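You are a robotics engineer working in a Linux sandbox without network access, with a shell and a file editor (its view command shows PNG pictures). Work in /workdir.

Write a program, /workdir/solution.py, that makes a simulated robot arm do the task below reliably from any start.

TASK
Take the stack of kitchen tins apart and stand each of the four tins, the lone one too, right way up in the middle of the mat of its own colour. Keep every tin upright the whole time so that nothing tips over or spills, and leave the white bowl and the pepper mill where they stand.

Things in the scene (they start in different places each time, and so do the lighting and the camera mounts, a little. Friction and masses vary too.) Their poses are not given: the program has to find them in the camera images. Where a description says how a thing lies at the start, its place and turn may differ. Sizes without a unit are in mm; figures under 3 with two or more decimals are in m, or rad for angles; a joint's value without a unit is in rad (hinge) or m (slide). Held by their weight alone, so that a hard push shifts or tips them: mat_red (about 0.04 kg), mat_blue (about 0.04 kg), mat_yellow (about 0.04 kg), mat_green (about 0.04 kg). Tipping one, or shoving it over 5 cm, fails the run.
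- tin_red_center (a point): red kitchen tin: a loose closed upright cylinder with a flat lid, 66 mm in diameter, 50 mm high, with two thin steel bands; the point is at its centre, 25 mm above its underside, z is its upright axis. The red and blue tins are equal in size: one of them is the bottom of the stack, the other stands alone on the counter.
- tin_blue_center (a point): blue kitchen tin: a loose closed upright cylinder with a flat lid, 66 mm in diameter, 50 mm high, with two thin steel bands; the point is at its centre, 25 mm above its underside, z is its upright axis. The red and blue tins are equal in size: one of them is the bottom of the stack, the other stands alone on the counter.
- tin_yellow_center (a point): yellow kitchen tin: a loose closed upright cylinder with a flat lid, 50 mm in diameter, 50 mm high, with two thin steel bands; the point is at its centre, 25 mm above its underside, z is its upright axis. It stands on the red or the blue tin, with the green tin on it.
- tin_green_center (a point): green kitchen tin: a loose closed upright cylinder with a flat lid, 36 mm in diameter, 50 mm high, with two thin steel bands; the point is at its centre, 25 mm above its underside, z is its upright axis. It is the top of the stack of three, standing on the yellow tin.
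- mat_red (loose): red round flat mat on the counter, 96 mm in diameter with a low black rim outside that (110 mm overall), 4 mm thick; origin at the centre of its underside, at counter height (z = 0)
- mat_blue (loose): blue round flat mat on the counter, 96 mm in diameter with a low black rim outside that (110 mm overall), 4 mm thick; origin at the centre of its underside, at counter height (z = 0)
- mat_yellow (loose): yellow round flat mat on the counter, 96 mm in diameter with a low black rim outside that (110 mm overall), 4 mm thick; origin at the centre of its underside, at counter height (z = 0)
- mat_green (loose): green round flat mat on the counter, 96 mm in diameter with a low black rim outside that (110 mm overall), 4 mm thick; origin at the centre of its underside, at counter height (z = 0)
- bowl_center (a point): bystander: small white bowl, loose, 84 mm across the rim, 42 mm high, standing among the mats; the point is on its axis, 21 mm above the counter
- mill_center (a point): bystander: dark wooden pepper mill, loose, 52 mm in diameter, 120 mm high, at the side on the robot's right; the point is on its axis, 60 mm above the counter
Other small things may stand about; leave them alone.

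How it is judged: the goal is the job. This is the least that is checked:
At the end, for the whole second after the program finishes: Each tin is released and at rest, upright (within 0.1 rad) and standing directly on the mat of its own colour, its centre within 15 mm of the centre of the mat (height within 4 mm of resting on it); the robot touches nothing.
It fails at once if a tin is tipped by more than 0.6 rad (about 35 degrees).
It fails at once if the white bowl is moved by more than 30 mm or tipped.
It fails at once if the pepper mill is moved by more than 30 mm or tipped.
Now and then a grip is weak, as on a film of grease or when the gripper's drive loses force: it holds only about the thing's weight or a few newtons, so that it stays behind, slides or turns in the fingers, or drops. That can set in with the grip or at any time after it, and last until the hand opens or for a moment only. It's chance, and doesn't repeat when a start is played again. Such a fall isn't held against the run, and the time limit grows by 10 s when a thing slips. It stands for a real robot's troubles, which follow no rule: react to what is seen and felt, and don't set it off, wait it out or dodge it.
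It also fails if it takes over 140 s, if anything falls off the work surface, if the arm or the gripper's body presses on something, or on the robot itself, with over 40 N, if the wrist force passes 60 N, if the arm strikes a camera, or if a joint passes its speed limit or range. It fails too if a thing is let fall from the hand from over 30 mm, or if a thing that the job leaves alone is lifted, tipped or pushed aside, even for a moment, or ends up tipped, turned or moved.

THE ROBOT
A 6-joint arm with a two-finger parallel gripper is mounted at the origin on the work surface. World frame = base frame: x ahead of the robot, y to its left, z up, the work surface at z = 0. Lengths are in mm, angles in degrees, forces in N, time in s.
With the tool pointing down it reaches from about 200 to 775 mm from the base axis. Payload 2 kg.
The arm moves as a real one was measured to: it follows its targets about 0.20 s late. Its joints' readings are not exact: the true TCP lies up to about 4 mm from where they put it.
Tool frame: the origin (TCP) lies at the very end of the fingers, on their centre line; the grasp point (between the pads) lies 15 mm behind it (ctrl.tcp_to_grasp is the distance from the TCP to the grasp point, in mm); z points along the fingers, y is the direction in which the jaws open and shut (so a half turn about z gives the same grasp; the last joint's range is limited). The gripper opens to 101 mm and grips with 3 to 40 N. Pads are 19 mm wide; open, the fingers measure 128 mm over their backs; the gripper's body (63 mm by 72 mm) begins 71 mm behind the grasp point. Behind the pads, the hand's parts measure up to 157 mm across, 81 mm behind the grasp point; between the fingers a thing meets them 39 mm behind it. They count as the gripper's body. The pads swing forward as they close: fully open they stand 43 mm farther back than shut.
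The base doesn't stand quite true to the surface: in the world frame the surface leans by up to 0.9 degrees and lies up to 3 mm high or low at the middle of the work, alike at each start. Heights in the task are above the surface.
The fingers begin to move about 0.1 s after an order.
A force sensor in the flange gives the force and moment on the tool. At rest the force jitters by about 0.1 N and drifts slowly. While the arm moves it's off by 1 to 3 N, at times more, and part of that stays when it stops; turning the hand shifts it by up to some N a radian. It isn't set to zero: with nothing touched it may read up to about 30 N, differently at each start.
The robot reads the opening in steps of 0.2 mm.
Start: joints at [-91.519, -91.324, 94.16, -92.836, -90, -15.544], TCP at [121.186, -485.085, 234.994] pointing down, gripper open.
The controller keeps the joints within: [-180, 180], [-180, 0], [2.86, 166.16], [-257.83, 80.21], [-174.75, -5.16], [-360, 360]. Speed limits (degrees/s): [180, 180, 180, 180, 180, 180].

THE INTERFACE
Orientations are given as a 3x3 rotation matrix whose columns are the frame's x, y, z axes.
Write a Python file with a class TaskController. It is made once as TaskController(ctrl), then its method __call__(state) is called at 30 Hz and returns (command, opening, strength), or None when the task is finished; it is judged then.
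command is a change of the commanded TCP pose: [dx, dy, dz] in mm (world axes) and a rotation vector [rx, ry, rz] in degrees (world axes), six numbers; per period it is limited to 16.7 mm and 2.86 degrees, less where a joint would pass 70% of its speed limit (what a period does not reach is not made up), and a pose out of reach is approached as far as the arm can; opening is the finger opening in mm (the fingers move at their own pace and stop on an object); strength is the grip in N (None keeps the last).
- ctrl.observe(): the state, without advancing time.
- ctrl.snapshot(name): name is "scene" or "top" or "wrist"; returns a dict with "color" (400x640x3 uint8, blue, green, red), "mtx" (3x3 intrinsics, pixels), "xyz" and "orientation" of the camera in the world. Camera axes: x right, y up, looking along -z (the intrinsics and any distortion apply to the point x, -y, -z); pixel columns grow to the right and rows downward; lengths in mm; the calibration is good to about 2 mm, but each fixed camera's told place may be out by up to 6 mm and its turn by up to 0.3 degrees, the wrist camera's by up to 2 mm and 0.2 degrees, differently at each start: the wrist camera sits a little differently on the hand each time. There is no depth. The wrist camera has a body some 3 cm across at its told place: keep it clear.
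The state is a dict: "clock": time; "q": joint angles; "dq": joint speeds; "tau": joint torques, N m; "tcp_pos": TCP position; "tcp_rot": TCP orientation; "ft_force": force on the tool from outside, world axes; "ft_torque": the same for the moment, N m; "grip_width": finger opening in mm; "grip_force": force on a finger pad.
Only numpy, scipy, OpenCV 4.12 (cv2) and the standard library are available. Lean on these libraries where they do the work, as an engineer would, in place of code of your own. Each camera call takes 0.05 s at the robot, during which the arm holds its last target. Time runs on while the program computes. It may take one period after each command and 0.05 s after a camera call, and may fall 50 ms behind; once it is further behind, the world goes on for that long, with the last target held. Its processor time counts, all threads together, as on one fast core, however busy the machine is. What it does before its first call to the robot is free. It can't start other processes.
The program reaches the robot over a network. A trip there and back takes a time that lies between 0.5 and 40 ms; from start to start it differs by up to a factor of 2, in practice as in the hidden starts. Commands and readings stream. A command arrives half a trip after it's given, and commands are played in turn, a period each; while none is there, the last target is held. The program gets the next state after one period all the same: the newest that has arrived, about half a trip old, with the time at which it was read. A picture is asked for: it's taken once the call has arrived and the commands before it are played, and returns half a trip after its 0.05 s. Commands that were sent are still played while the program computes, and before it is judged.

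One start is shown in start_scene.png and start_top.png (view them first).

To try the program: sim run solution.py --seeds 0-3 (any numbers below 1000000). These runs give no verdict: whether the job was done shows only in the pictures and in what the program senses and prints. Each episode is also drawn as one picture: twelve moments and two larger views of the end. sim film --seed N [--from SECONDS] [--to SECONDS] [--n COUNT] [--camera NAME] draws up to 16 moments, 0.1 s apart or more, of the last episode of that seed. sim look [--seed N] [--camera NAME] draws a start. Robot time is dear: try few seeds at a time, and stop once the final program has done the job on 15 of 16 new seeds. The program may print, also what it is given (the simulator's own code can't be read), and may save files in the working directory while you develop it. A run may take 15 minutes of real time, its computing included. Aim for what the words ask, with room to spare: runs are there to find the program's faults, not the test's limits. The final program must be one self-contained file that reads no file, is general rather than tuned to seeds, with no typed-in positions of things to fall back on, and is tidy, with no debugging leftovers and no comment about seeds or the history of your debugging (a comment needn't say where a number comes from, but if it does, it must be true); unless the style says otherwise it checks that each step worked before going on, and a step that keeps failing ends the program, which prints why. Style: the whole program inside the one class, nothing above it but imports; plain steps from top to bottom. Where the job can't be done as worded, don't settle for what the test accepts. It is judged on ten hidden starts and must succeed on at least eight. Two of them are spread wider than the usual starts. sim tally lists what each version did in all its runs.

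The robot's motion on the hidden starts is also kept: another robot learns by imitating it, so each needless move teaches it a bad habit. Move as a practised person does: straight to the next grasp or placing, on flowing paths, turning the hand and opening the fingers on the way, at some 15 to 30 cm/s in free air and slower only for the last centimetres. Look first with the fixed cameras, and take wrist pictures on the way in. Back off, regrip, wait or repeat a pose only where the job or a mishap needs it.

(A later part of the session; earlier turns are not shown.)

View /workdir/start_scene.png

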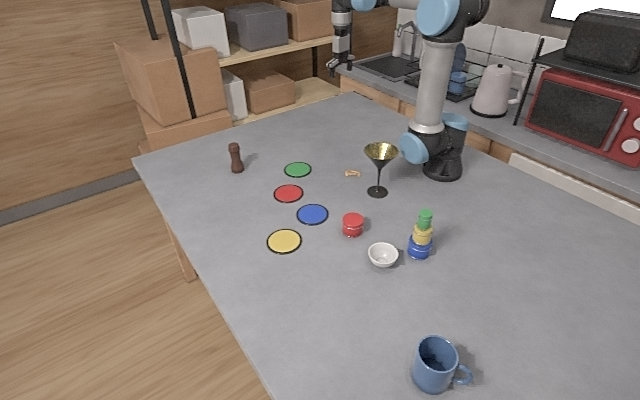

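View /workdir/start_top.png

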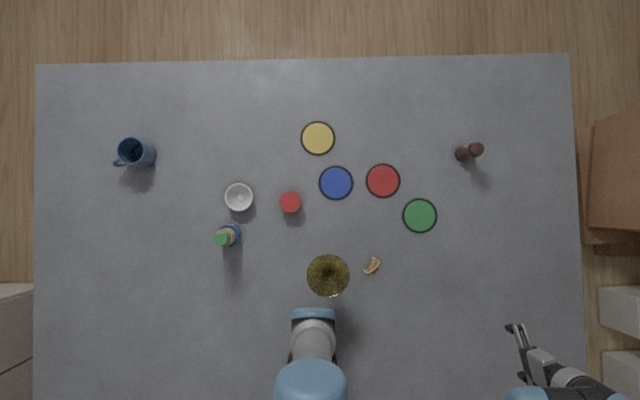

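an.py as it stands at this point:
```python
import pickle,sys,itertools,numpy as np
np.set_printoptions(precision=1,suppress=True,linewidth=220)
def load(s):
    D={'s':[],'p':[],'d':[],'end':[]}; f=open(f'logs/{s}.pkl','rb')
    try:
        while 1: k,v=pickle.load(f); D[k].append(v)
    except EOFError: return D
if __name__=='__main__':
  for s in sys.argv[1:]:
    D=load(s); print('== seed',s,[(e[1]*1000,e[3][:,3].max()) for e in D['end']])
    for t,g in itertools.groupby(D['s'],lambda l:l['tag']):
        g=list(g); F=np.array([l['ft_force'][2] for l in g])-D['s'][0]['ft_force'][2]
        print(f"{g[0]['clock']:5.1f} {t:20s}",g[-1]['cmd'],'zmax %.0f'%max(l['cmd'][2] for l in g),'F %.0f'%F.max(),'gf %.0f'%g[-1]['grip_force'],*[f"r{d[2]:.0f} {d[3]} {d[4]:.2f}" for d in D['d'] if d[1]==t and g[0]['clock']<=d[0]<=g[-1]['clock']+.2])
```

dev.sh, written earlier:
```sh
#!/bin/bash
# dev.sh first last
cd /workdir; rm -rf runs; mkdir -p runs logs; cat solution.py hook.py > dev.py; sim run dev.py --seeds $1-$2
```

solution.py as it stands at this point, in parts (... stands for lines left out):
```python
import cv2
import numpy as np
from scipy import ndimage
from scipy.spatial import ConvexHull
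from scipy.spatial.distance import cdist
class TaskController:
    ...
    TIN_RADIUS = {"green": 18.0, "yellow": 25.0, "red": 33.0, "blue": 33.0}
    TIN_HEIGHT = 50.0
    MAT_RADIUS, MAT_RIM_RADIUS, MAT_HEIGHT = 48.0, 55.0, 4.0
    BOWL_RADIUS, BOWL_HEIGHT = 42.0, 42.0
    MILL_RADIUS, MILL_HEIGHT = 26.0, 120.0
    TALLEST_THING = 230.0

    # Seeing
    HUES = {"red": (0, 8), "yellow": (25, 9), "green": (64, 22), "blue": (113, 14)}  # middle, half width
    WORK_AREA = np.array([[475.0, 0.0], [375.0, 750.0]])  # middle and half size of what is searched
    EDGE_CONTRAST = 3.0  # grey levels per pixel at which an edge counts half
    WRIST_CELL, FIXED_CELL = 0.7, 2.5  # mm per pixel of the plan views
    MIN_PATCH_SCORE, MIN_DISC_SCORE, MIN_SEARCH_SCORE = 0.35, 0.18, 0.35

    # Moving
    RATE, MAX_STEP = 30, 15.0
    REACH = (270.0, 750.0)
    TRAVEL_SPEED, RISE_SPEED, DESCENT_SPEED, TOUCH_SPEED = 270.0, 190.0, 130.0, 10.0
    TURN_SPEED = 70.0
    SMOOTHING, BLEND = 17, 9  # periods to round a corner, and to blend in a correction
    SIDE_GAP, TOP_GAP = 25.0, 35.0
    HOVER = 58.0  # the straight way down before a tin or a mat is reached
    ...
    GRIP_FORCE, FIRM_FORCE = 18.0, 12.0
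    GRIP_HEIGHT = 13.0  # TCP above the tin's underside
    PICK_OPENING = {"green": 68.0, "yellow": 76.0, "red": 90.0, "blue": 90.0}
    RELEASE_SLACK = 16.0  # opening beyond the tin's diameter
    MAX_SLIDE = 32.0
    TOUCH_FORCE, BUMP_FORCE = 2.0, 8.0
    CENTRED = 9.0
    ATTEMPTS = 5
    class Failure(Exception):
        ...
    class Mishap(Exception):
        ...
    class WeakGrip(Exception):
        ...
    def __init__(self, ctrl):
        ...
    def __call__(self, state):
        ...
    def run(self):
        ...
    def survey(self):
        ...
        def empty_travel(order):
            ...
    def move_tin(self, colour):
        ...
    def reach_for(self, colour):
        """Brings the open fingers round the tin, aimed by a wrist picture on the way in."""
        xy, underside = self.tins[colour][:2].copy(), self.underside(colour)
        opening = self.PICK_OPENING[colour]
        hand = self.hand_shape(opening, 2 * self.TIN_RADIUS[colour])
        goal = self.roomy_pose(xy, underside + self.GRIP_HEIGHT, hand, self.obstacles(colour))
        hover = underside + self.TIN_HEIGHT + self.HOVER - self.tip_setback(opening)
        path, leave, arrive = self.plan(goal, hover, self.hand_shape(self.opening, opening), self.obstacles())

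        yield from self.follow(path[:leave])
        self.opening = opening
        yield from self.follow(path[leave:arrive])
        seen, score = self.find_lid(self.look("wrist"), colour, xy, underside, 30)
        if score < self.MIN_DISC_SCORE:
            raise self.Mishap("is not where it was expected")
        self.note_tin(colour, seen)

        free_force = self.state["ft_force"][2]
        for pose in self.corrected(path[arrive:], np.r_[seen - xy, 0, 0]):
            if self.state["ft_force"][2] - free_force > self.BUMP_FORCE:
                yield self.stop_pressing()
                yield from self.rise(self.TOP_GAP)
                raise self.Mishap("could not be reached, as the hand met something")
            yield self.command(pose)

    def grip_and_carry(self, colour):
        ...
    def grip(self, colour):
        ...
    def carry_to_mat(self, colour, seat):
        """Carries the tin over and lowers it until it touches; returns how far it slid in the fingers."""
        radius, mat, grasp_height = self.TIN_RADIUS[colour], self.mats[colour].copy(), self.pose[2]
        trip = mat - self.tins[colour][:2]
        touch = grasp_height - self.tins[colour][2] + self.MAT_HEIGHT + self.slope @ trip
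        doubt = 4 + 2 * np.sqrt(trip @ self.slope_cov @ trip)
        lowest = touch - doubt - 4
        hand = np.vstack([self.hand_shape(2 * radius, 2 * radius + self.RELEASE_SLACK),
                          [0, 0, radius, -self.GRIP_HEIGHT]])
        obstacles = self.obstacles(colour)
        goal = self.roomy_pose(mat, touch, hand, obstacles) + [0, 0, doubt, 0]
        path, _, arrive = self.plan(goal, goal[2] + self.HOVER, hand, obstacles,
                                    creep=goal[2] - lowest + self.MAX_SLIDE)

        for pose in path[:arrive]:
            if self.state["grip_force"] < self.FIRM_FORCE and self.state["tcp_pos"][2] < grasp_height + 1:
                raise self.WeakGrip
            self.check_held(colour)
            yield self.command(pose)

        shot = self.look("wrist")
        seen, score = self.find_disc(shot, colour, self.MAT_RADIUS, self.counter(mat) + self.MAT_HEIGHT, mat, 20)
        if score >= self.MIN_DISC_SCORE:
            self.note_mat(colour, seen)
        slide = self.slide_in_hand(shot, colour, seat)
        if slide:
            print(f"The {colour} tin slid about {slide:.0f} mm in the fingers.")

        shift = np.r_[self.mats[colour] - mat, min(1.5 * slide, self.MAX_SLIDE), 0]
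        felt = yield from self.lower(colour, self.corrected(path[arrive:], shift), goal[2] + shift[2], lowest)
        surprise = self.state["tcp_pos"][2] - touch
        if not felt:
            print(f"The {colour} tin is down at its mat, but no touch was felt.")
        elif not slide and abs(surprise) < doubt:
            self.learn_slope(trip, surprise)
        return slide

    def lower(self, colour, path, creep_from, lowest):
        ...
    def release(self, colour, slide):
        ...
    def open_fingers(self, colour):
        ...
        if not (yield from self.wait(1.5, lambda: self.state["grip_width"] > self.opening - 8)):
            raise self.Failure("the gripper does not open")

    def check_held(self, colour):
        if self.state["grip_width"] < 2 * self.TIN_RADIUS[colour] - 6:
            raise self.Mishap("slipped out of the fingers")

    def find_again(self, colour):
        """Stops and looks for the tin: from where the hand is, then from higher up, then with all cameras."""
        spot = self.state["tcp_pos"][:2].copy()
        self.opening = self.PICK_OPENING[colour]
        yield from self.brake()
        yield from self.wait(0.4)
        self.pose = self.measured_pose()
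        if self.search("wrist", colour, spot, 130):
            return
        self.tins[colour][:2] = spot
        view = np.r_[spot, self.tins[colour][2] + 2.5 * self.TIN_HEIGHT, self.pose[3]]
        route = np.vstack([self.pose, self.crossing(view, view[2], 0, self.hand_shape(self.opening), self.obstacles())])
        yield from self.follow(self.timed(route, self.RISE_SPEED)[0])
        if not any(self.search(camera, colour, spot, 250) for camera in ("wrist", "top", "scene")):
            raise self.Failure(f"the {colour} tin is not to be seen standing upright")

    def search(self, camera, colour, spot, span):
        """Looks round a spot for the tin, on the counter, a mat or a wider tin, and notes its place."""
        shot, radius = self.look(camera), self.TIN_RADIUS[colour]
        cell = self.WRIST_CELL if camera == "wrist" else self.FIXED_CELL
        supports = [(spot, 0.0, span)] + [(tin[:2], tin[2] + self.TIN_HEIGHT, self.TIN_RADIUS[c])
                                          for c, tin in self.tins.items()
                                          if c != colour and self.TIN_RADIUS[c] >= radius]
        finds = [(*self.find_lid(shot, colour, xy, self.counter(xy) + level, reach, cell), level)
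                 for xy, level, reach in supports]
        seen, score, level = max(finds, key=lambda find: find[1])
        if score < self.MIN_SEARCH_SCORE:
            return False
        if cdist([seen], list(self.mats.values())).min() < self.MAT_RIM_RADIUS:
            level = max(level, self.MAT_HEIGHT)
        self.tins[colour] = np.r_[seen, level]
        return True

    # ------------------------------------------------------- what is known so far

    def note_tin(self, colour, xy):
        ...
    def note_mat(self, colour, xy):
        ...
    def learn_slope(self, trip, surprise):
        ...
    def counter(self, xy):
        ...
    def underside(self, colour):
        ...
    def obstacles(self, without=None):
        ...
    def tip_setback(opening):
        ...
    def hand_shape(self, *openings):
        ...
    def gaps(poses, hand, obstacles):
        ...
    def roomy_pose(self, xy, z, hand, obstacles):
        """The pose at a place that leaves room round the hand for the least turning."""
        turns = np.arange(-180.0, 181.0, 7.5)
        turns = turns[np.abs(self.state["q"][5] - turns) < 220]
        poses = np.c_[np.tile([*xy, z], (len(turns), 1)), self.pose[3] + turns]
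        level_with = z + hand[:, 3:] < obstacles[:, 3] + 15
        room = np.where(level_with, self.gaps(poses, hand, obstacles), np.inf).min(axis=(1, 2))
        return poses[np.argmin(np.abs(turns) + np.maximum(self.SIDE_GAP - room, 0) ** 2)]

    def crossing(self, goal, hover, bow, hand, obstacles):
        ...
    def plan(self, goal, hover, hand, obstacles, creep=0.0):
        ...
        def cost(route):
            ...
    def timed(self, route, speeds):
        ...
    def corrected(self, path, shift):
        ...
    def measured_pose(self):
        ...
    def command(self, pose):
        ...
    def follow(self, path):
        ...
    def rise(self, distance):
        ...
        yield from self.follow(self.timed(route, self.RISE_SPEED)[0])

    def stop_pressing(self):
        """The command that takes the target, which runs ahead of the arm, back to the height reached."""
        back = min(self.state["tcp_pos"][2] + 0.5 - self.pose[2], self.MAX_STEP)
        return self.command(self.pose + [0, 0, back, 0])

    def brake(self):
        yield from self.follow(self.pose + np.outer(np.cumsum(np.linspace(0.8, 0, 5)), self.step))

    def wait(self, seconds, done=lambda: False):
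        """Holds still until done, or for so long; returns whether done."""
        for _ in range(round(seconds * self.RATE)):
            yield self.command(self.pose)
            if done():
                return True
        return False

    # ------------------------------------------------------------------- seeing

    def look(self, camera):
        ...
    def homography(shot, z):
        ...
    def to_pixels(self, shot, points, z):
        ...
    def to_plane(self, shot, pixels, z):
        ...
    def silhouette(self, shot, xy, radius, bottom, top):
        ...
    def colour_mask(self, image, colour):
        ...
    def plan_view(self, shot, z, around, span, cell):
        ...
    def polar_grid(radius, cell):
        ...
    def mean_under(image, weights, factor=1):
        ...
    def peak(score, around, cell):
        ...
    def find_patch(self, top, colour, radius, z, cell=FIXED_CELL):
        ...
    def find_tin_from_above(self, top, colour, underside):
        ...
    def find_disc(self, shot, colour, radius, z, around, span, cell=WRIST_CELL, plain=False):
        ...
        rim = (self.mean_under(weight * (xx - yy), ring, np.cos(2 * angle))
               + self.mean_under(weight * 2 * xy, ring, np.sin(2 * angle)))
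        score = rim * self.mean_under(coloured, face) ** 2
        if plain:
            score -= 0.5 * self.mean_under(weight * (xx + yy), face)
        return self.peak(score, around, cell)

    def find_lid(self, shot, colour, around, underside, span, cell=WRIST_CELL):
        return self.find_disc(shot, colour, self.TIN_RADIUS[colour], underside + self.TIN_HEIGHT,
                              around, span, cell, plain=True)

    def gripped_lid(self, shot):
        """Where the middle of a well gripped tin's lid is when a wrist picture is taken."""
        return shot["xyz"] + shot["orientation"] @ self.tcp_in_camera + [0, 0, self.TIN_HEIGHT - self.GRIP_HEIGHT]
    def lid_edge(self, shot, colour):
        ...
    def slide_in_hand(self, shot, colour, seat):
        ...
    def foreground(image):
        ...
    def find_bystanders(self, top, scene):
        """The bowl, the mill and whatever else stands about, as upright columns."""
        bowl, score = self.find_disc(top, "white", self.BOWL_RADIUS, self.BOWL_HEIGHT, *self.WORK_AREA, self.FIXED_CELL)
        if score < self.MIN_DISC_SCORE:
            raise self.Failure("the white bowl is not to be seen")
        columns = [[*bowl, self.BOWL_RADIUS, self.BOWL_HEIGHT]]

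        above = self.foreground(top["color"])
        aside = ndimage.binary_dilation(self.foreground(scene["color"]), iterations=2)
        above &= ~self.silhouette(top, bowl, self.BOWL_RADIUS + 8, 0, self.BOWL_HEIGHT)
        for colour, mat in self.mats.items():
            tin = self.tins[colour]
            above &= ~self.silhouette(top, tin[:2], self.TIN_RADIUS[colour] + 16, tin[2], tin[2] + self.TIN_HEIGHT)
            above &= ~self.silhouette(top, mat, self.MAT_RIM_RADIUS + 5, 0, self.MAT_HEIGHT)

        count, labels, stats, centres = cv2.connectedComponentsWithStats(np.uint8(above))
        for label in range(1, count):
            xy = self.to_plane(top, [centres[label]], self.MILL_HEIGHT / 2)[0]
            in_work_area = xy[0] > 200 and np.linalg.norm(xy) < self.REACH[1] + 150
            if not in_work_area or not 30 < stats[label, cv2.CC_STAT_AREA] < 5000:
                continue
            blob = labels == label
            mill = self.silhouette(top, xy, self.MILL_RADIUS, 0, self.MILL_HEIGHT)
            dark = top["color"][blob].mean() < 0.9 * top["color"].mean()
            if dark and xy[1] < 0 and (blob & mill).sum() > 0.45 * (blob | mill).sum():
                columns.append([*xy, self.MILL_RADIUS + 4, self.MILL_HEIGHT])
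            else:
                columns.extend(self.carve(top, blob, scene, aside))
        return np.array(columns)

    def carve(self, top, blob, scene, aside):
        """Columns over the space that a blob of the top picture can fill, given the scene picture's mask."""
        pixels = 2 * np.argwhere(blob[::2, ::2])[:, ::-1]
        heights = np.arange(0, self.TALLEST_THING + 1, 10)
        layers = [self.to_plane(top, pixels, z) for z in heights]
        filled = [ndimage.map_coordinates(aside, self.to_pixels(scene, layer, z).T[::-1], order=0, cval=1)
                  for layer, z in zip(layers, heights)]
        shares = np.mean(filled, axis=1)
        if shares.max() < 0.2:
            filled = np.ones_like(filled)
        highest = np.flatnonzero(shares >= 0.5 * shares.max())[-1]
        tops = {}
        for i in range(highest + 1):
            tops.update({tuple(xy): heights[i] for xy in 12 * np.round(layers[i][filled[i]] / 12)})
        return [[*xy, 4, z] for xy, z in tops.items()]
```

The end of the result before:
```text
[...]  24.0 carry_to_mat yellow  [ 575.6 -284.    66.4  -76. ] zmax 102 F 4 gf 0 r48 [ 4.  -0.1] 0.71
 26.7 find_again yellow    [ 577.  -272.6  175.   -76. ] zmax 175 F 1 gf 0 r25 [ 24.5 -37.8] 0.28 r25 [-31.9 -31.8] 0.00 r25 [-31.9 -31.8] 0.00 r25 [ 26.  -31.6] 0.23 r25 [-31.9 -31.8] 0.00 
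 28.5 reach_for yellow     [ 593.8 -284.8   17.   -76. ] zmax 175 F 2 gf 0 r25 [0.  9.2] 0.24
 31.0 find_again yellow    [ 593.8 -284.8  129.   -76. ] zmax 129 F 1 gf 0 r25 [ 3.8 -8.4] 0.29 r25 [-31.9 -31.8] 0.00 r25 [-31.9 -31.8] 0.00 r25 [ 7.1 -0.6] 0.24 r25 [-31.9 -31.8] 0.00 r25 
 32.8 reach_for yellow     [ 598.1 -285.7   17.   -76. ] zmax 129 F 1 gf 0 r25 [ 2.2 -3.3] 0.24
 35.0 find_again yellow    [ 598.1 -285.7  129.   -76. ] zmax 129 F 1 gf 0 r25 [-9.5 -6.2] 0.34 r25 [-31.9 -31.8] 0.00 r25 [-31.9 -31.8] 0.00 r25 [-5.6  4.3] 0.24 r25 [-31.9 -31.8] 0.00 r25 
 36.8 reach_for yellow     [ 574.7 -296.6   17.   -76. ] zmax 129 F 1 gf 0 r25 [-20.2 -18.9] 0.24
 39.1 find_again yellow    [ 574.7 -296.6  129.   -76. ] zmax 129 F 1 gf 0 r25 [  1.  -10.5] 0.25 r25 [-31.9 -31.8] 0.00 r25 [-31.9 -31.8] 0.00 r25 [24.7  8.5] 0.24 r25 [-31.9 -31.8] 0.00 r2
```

```bash
cd /workdir; python3 -c "
from an import *
import cv2
from solution import TaskController as T
ims=[]
D=load(22); ims+=[p['color'] for p in D['p'] if p['tag']=='end'][:2]
g=[l for l in D['s'] if l['tag']=='carry_to_mat green'];i=[k for k,l in enumerate(g) if l['grip_force']<12][0]
for l in g[i-2:i+6]:print(l['tcp_pos'],l['grip_force'],l['grip_width'])
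D=load(23); ims+=[p['color'] for p in D['p'] if p['tag']=='find_again yellow'][1:2]
print([(d[0],round(d[4],2)) for d in D['d'] if d[1]=='find_again yellow' and d[4]>0])
t=T(None)
for s in (7,12,14,3,5,22):
  D=load(s); sh=D['p'][1]; im=sh['color'].copy()
  for x,y,r,z in D['end'][0][3]:
    p=t.to_pixels(sh,[[x,y]],z)[0]; cv2.circle(im,np.int32(p).tolist(),1,(255,0,255),-1)
  ims.append(im)
cv2.imwrite('pics/a.png',np.vstack([np.hstack(ims[k*3:k*3+3]) for k in range(3)]))
"
```

View /workdir/pics/a.png

```text
[501.2 -27.4  97. ] 17.176820933818817 35.35999999999999
[499.4 -35.2  95. ] 16.968551874160767 35.35999999999999
[497.7 -42.5  93. ] 10.79521581530571 35.568
[496.1 -49.4  90.8] 8.004108667373657 35.568
[494.7 -55.5  88.3] 22.754177749156952 35.151999999999994
[493.4 -60.2  85.9] 22.758461236953735 35.151999999999994
[492.8 -61.8  83.9] 0.0 36.39999999999999
[493.2 -60.   82.7] 0.0 40.144
[(27.3083, 0.28), (28.5417, 0.23), (28.5417, 0.42), (31.575, 0.29), (32.7667, 0.24), (32.7667, 0.43), (35.6, 0.34), (36.8, 0.24), (36.8, 0.41), (39.675, 0.25), (40.875, 0.24), (40.875, 0.34), (40.875, 0.34)]
```

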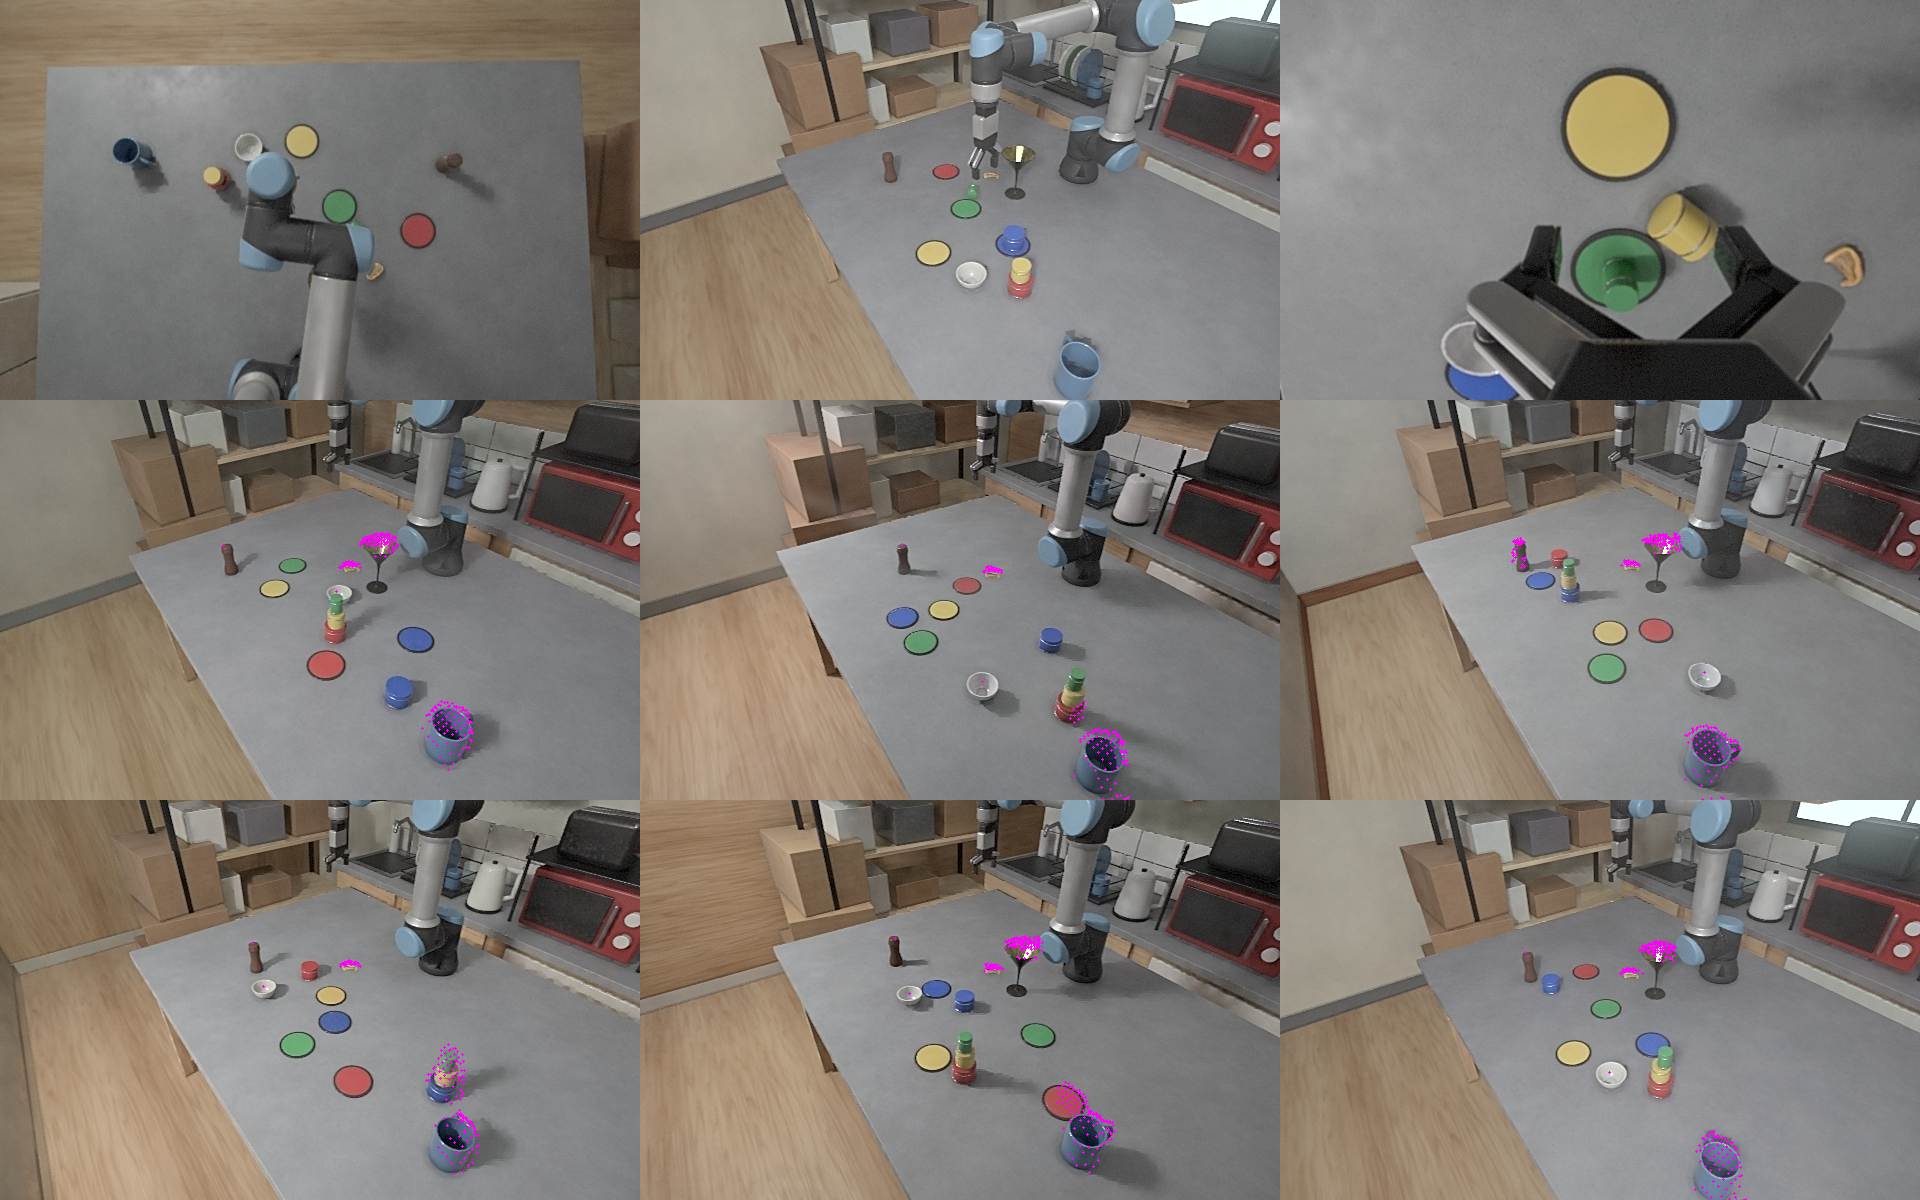

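```bash
cd /workdir; python3 - <<'E'
exec(open('ed.py').read())
rep("radius, mat, grasp_height = self.TIN_RADIUS[colour], self.mats[colour].copy(), self.pose[2]","radius, mat, grasp = self.TIN_RADIUS[colour], self.mats[colour].copy(), self.pose[:3]")
rep("touch = grasp_height -","touch = grasp[2] -")
rep('''            if self.state["grip_force"] < self.FIRM_FORCE and self.state["tcp_pos"][2] < grasp_height + 1:
''','''            still_standing = np.linalg.norm(self.state["tcp_pos"] - grasp) < 1.2
            if still_standing and self.state["grip_force"] < self.FIRM_FORCE:
''')
rep('''colour, xy, underside, 30)
        if score < self.MIN_DISC_SCORE''','''colour, xy, underside, 30)
        if score < self.CLEAR_DISC_SCORE''')
rep("    MIN_PATCH_SCORE, MIN_DISC_SCORE, MIN_SEARCH_SCORE = 0.35, 0.18, 0.35","""    MIN_PATCH_SCORE = 0.35
    MIN_DISC_SCORE, CLEAR_DISC_SCORE = 0.18, 0.33  # a disc that is shaded or partly hidden; one in full view""")
between("    def find_again","        if cdist([seen]",'''    def find_again(self, colour):
        """Stops and looks for the tin: from where the hand is, or else from above where it seems to be."""
        spot = self.state["tcp_pos"][:2].copy()
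        self.opening = self.PICK_OPENING[colour]
        yield from self.brake()
        yield from self.wait(0.4)
        self.pose = self.measured_pose()
        if self.search(colour, spot):
            return
        seen, score = self.find_tin_from_above(self.look("top"), colour, 0)
        if score > self.MIN_PATCH_SCORE and np.linalg.norm(seen - spot) < 2 * self.SEARCH_SPAN:
            spot = seen
        view = np.r_[spot, self.tins[colour][2] + 2.5 * self.TIN_HEIGHT, self.pose[3]]
        obstacles = np.vstack([self.obstacles(), [*spot, 2 * self.SEARCH_SPAN, self.TIN_HEIGHT]])
        yield from self.follow(self.plan(view, view[2], self.hand_shape(self.opening), obstacles)[0])
        if not self.search(colour, spot):
            raise self.Failure(f"the {colour} tin is not to be seen standing upright")

    def search(self, colour, spot):
        """Looks round a spot for the tin, on the counter, a mat or another tin, and notes its place."""
        shot = self.look("wrist")
        supports = [(spot, 0.0, self.SEARCH_SPAN)]
        supports += [(tin[:2], tin[2] + self.TIN_HEIGHT, self.TIN_RADIUS[other])
                     for other, tin in self.tins.items() if other != colour]
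        finds = [(*self.find_lid(shot, colour, xy, self.counter(xy) + level, span), level)
                 for xy, level, span in supports]
        seen, score, level = max(finds, key=lambda find: find[1])
        if score < self.CLEAR_DISC_SCORE:
            return False
''')
rep('''underside, span, cell=WRIST_CELL):
        return''','''underside, span):
        return''')
rep("around, span, cell, plain=True)","around, span, plain=True)")
rep("    MIN_PATCH_SCORE = 0.35\n","    SEARCH_SPAN = 130.0\n    MIN_PATCH_SCORE = 0.35\n")
between("    def brake","    def wait",'''    def brake(self):
        """Comes to a halt without going any lower."""
        step = self.step
        if step[2] < 0:
            step = step * [1, 1, 0, 1]
            yield self.stop_pressing()
        yield from self.follow(self.pose + np.outer(np.cumsum(np.linspace(0.8, 0, 5)), step))

''')
rep("np.inf).min(axis=(1, 2))","np.inf).min(axis=2)")
rep("        return poses[np.argmin(np.abs(turns) + np.maximum(self.SIDE_GAP - room, 0) ** 2)]","""        crowding = (np.maximum(self.SIDE_GAP - room, 0) ** 2).sum(axis=1)
        return poses[np.argmin(np.abs(turns) + crowding)]""")
rep('''        highest = np.flatnonzero(shares >= 0.5 * shares.max())[-1]
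''','''        runs, _ = ndimage.label(shares >= 0.5 * shares.max())
        highest = np.flatnonzero(runs == runs[shares >= 0.9 * shares.max()][-1])[-1]
''')
rep('''        shares = np.mean(filled, axis=1)
        if shares.max() < 0.2:
            filled = np.ones_like(filled)
''','''        if np.mean(filled, axis=1).max() < 0.2:  # unseen from the side, so it may be of any height
            filled = np.ones_like(filled)
        shares = np.mean(filled, axis=1)
''')
rep('''        above = self.foreground(top["color"])
        aside = ndimage.binary_dilation(self.foreground(scene["color"]), iterations=2)
''','''        above, aside = self.foreground(top["color"]), self.foreground(scene["color"])
''')
rep('''self.MAT_RIM_RADIUS + 5, 0, self.MAT_HEIGHT)
''','''self.MAT_RIM_RADIUS + 5, 0, self.MAT_HEIGHT)
            aside &= ~(self.silhouette(scene, mat, self.MAT_RIM_RADIUS + 5, 0, self.MAT_HEIGHT)
                       & ndimage.binary_dilation(self.colour_mask(scene["color"], colour), iterations=2))
        aside = ndimage.binary_dilation(aside, iterations=2)
''')
save()
E
./dev.sh 42 44 | grep -v drawn; ./dev.sh 47 47 | grep -v drawn; python3 an.py 42 43 44 47 | cut -c1-130 | grep -v ' grip'; python3 -c "
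from an import *
import cv2
from solution import TaskController as T
ims=[];t=T(None)
for s in (42,43,44,47):
  D=load(s); sh=D['p'][1]; im=sh['color'].copy(); ob=D['end'][0][3]
  for x,y,r,z in ob:
    p=t.to_pixels(sh,[[x,y]],z)[0]; cv2.circle(im,np.int32(p).tolist(),1,(255,0,255),-1)
  c=[]
  for l in D['s']:
    h=t.hand_shape(l['grip_width']); p=np.r_[l['tcp_pos'],l['cmd'][3]][None]; c.append(np.maximum(t.gaps(p,h,ob),p[0,2]+h[:,3:]-ob[:,3]).min())
  l=D['s'][np.argmin(c)]; print(s,min(c),l['tag'],l['clock'])
  ims+=[im,min([p for p in D['p'] if p['cam']=='wrist'],key=lambda p:abs(p['st']['clock']-l['clock']-.3))['color'],D['p'][-2]['color']]
cv2.imwrite('pics/a.png',np.vstack([np.hstack(ims[k*3:k*3+3]) for k in range(4)]))
"
```

View /workdir/pics/a.png

```text
seed 42: ran (27.97 s, 0.12 s of it while the program computed)
  peaks (forces smoothed over 0.04 s; joint_speed as a share of its limit): {'wrist_N': 13.55, 'joint_speed': 0.26}
  printed:
    Done: every tin stands on its mat.
seed 43: ran (30.89 s, 0.14 s of it while the program computed)
  peaks (forces smoothed over 0.04 s; joint_speed as a share of its limit): {'wrist_N': 18.07, 'joint_speed': 0.27}
  printed:
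    Done: every tin stands on its mat.
seed 44: ran (29.83 s, 0.12 s of it while the program computed)
  peaks (forces smoothed over 0.04 s; joint_speed as a share of its limit): {'wrist_N': 17.54, 'joint_speed': 0.2}
  printed:
    Done: every tin stands on its mat.
3 run
seed 47: ran (30.15 s, 0.07 s of it while the program computed)
  peaks (forces smoothed over 0.04 s; joint_speed as a share of its limit): {'wrist_N': 21.36, 'joint_speed': 0.22}
  printed:
    Done: every tin stands on its mat.
1 run
== seed 42 [(array([11.3, -8.1]), np.float64(140.0))]
  0.0 reach_for green      [443.6 -61.7 113.  -76. ] zmax 235 F 1 gf 0 r18 [-1.   4.6] 0.65
  3.9 carry_to_mat green   [470.4 118.6  13.8 -76. ] zmax 146 F 4 gf 17 r48 [-4.   3.9] 0.54
  6.7 release green        [470.4 118.6  16.4 -76. ] zmax 16 F 16 gf 0 r18 [ 1.8 -0.6] 0.55
  6.9 reach_for yellow     [448.9 -64.8  63.3 -76. ] zmax 132 F 1 gf 0 r25 [ 5.3 -3.1] 0.83
  9.6 carry_to_mat yellow  [487.3 396.1  12.1 -98.5] zmax 102 F 5 gf 18 r48 [-1.5  0.5] 0.55
 13.5 release yellow       [487.3 396.1  14.5 -98.5] zmax 15 F 9 gf 0 r25 [ 1.1 -0.3] 0.55
 13.8 reach_for blue       [ 550.5  -19.    13.1 -106. ] zmax 79 F 2 gf 0 r33 [3.4 1. ] 0.84
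 17.2 carry_to_mat blue    [ 636.3 -143.2   18.1 -106. ] zmax 75 F 7 gf 21 r48 [2.9 2.6] 0.60
 19.4 release blue         [ 636.3 -143.2   20.6 -106. ] zmax 21 F 10 gf 0 r33 [ 0.4 -0.8] 0.65
 19.6 reach_for red        [ 447.8  -63.6   13.3 -106. ] zmax 77 F 1 gf 0 r33 [-1.1  1.2] 0.81
 22.1 carry_to_mat red     [ 569.1  237.7   14.5 -106. ] zmax 79 F 9 gf 22 r48 [-0.3  0.8] 0.54
 25.2 release red          [ 569.1  237.7  101.9 -106. ] zmax 102 F 9 gf 0 r33 [0.9 0.1] 0.64
== seed 43 [(array([  9.7, -10.2]), np.float64(200.0))]
  0.0 reach_for green      [693.8  54.2 113.  -76. ] zmax 235 F 1 gf 0 r18 [4.  1.3] 0.64
  4.8 carry_to_mat green   [ 492.1 -340.9   16.9  -76. ] zmax 147 F 2 gf 17 r48 [2.3 0.5] 0.79
  8.8 release green        [ 492.1 -340.9   19.4  -76. ] zmax 19 F 12 gf 0 r18 [-0.7 -0.4] 0.45
  9.0 reach_for red        [ 592.8 -156.7   13.4  -76. ] zmax 81 F 1 gf 0 r33 [1.6 1.4] 0.80
 11.6 carry_to_mat red     [454.2 146.5  10.7 -76. ] zmax 80 F 5 gf 22 r48 [-1.9 -1. ] 0.52
 15.4 release red          [454.2 146.5  13.3 -76. ] zmax 13 F 21 gf 0 r33 [ 0.1 -1.3] 0.72
 15.7 reach_for yellow     [694.9  51.   64.4 -76. ] zmax 132 F 1 gf 0 r25 [ 1.1 -3.2] 0.88
 18.6 carry_to_mat yellow  [443.1 413.   10.1 -76. ] zmax 98 F 4 gf 19 r48 [-3.  -0.5] 0.53
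 22.2 release yellow       [443.1 413.   12.6 -76. ] zmax 13 F 13 gf 0 r25 [0.2 0.8] 0.61
 22.4 reach_for blue       [694.   47.3  14.6 -76. ] zmax 80 F 2 gf 0 r33 [-0.9 -3.7] 0.82
 25.9 carry_to_mat blue    [709.2 -95.7  18.8 -76. ] zmax 75 F 4 gf 22 r48 [-0.3 -1.5] 0.63
 28.1 release blue         [709.2 -95.7 106.2 -76. ] zmax 106 F 9 gf 0 r33 [-0.5  0.8] 0.64
== seed 44 [(array([ 10.9, -10.3]), np.float64(120.0))]
  0.0 reach_for blue       [ 451.6 -413.4   13.   -38.5] zmax 235 F 2 gf 0 r33 [-2.1  1.4] 0.71
  3.1 carry_to_mat blue    [579.6 -85.1  13.6 -38.5] zmax 83 F 6 gf 22 r48 [-4.6  6.5] 0.42
  6.9 release blue         [579.6 -85.1  15.9 -38.5] zmax 16 F 11 gf 0 r33 [-1.3  1.1] 0.69
  7.1 reach_for green      [558.4 288.2 111.7 -38.5] zmax 184 F 2 gf 0 r18 [-0.1  3. ] 0.69
 10.6 carry_to_mat green   [ 388.9 -185.9   16.3  -38.5] zmax 147 F 3 gf 17 r48 [ 0.7 -5.4] 0.73
 14.3 release green        [ 388.9 -185.9   18.9  -38.5] zmax 19 F 21 gf 0 r18 [ 2.1 -0.1] 0.58
 14.5 reach_for yellow     [566.9 288.2  61.5 -38.5] zmax 133 F 2 gf 0 r25 [8.5 0. ] 0.85
 18.3 carry_to_mat yellow  [601.5 147.8  15.4 -31. ] zmax 97 F 12 gf 19 r48 [ 0.4 -3.7] 0.76
 20.5 release yellow       [601.5 147.8  18.  -31. ] zmax 18 F 13 gf 0 r25 [1.4 0.1] 0.75
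 20.8 reach_for red        [565.4 286.   11.3 -31. ] zmax 77 F 1 gf 0 r33 [-1.5 -2.2] 0.82
 23.1 carry_to_mat red     [ 589.6 -284.3   20.1  -46. ] zmax 102 F 6 gf 22 r48 [ 0.9 -4.5] 0.60
 27.1 release red          [ 589.6 -284.3  107.4  -46. ] zmax 107 F 9 gf 0 r33 [ 1.4 -0.3] 0.69
== seed 47 [(array([ 9.3, -9.9]), np.float64(210.0))]
  0.0 reach_for green      [ 588.3 -225.   113.   -76. ] zmax 235 F 1 gf 0 r18 [-2.2 -1.6] 0.63
  3.8 carry_to_mat green   [566.9 132.5  11.2 -76. ] zmax 146 F 3 gf 17 r48 [-7.9 -4.5] 0.51
  7.9 release green        [566.9 132.5  13.8 -76. ] zmax 14 F 14 gf 0 r18 [ 0.2 -1.1] 0.37
  8.2 reach_for blue       [625.3 348.6   9.8 -76. ] zmax 80 F 1 gf 0 r33 [1.5 3.8] 0.77
 10.8 carry_to_mat blue    [ 643.1 -125.5   17.2  -76. ] zmax 80 F 4 gf 22 r48 [ 0.9 -1.3] 0.66
 14.5 release blue         [ 643.1 -125.5   19.5  -76. ] zmax 20 F 9 gf 0 r33 [ 0.8 -1.8] 0.59
 14.7 reach_for yellow     [ 588.2 -233.7   65.4  -76. ] zmax 132 F 1 gf 0 r25 [-0.1 -8.6] 0.64
 17.1 carry_to_mat yellow  [ 369.7 -222.7   14.6  -76. ] zmax 98 F 3 gf 19 r48 [ 1.6 -1.8] 0.61
 20.3 release yellow       [ 369.7 -222.7   17.3  -76. ] zmax 17 F 24 gf 0 r25 [0.1 0.8] 0.50
 20.5 reach_for red        [ 592.4 -231.8   16.5  -76. ] zmax 81 F 1 gf 0 r33 [4.2 1.8] 0.75
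 23.1 carry_to_mat red     [488.7 380.7  11.6 -76. ] zmax 77 F 6 gf 21 r48 [-1.4 -1.8] 0.49
 27.4 release red          [488.7 380.7  99.1 -76. ] zmax 99 F 13 gf 0 r33 [ 1.3 -1.2] 0.56
42 19.473989456730095 reach_for blue 13.8917
43 47.59313153993 reach_for blue 23.3667
44 19.619065041082123 carry_to_mat blue 3.8417
47 33.36506007564881 release red 28.3417
```

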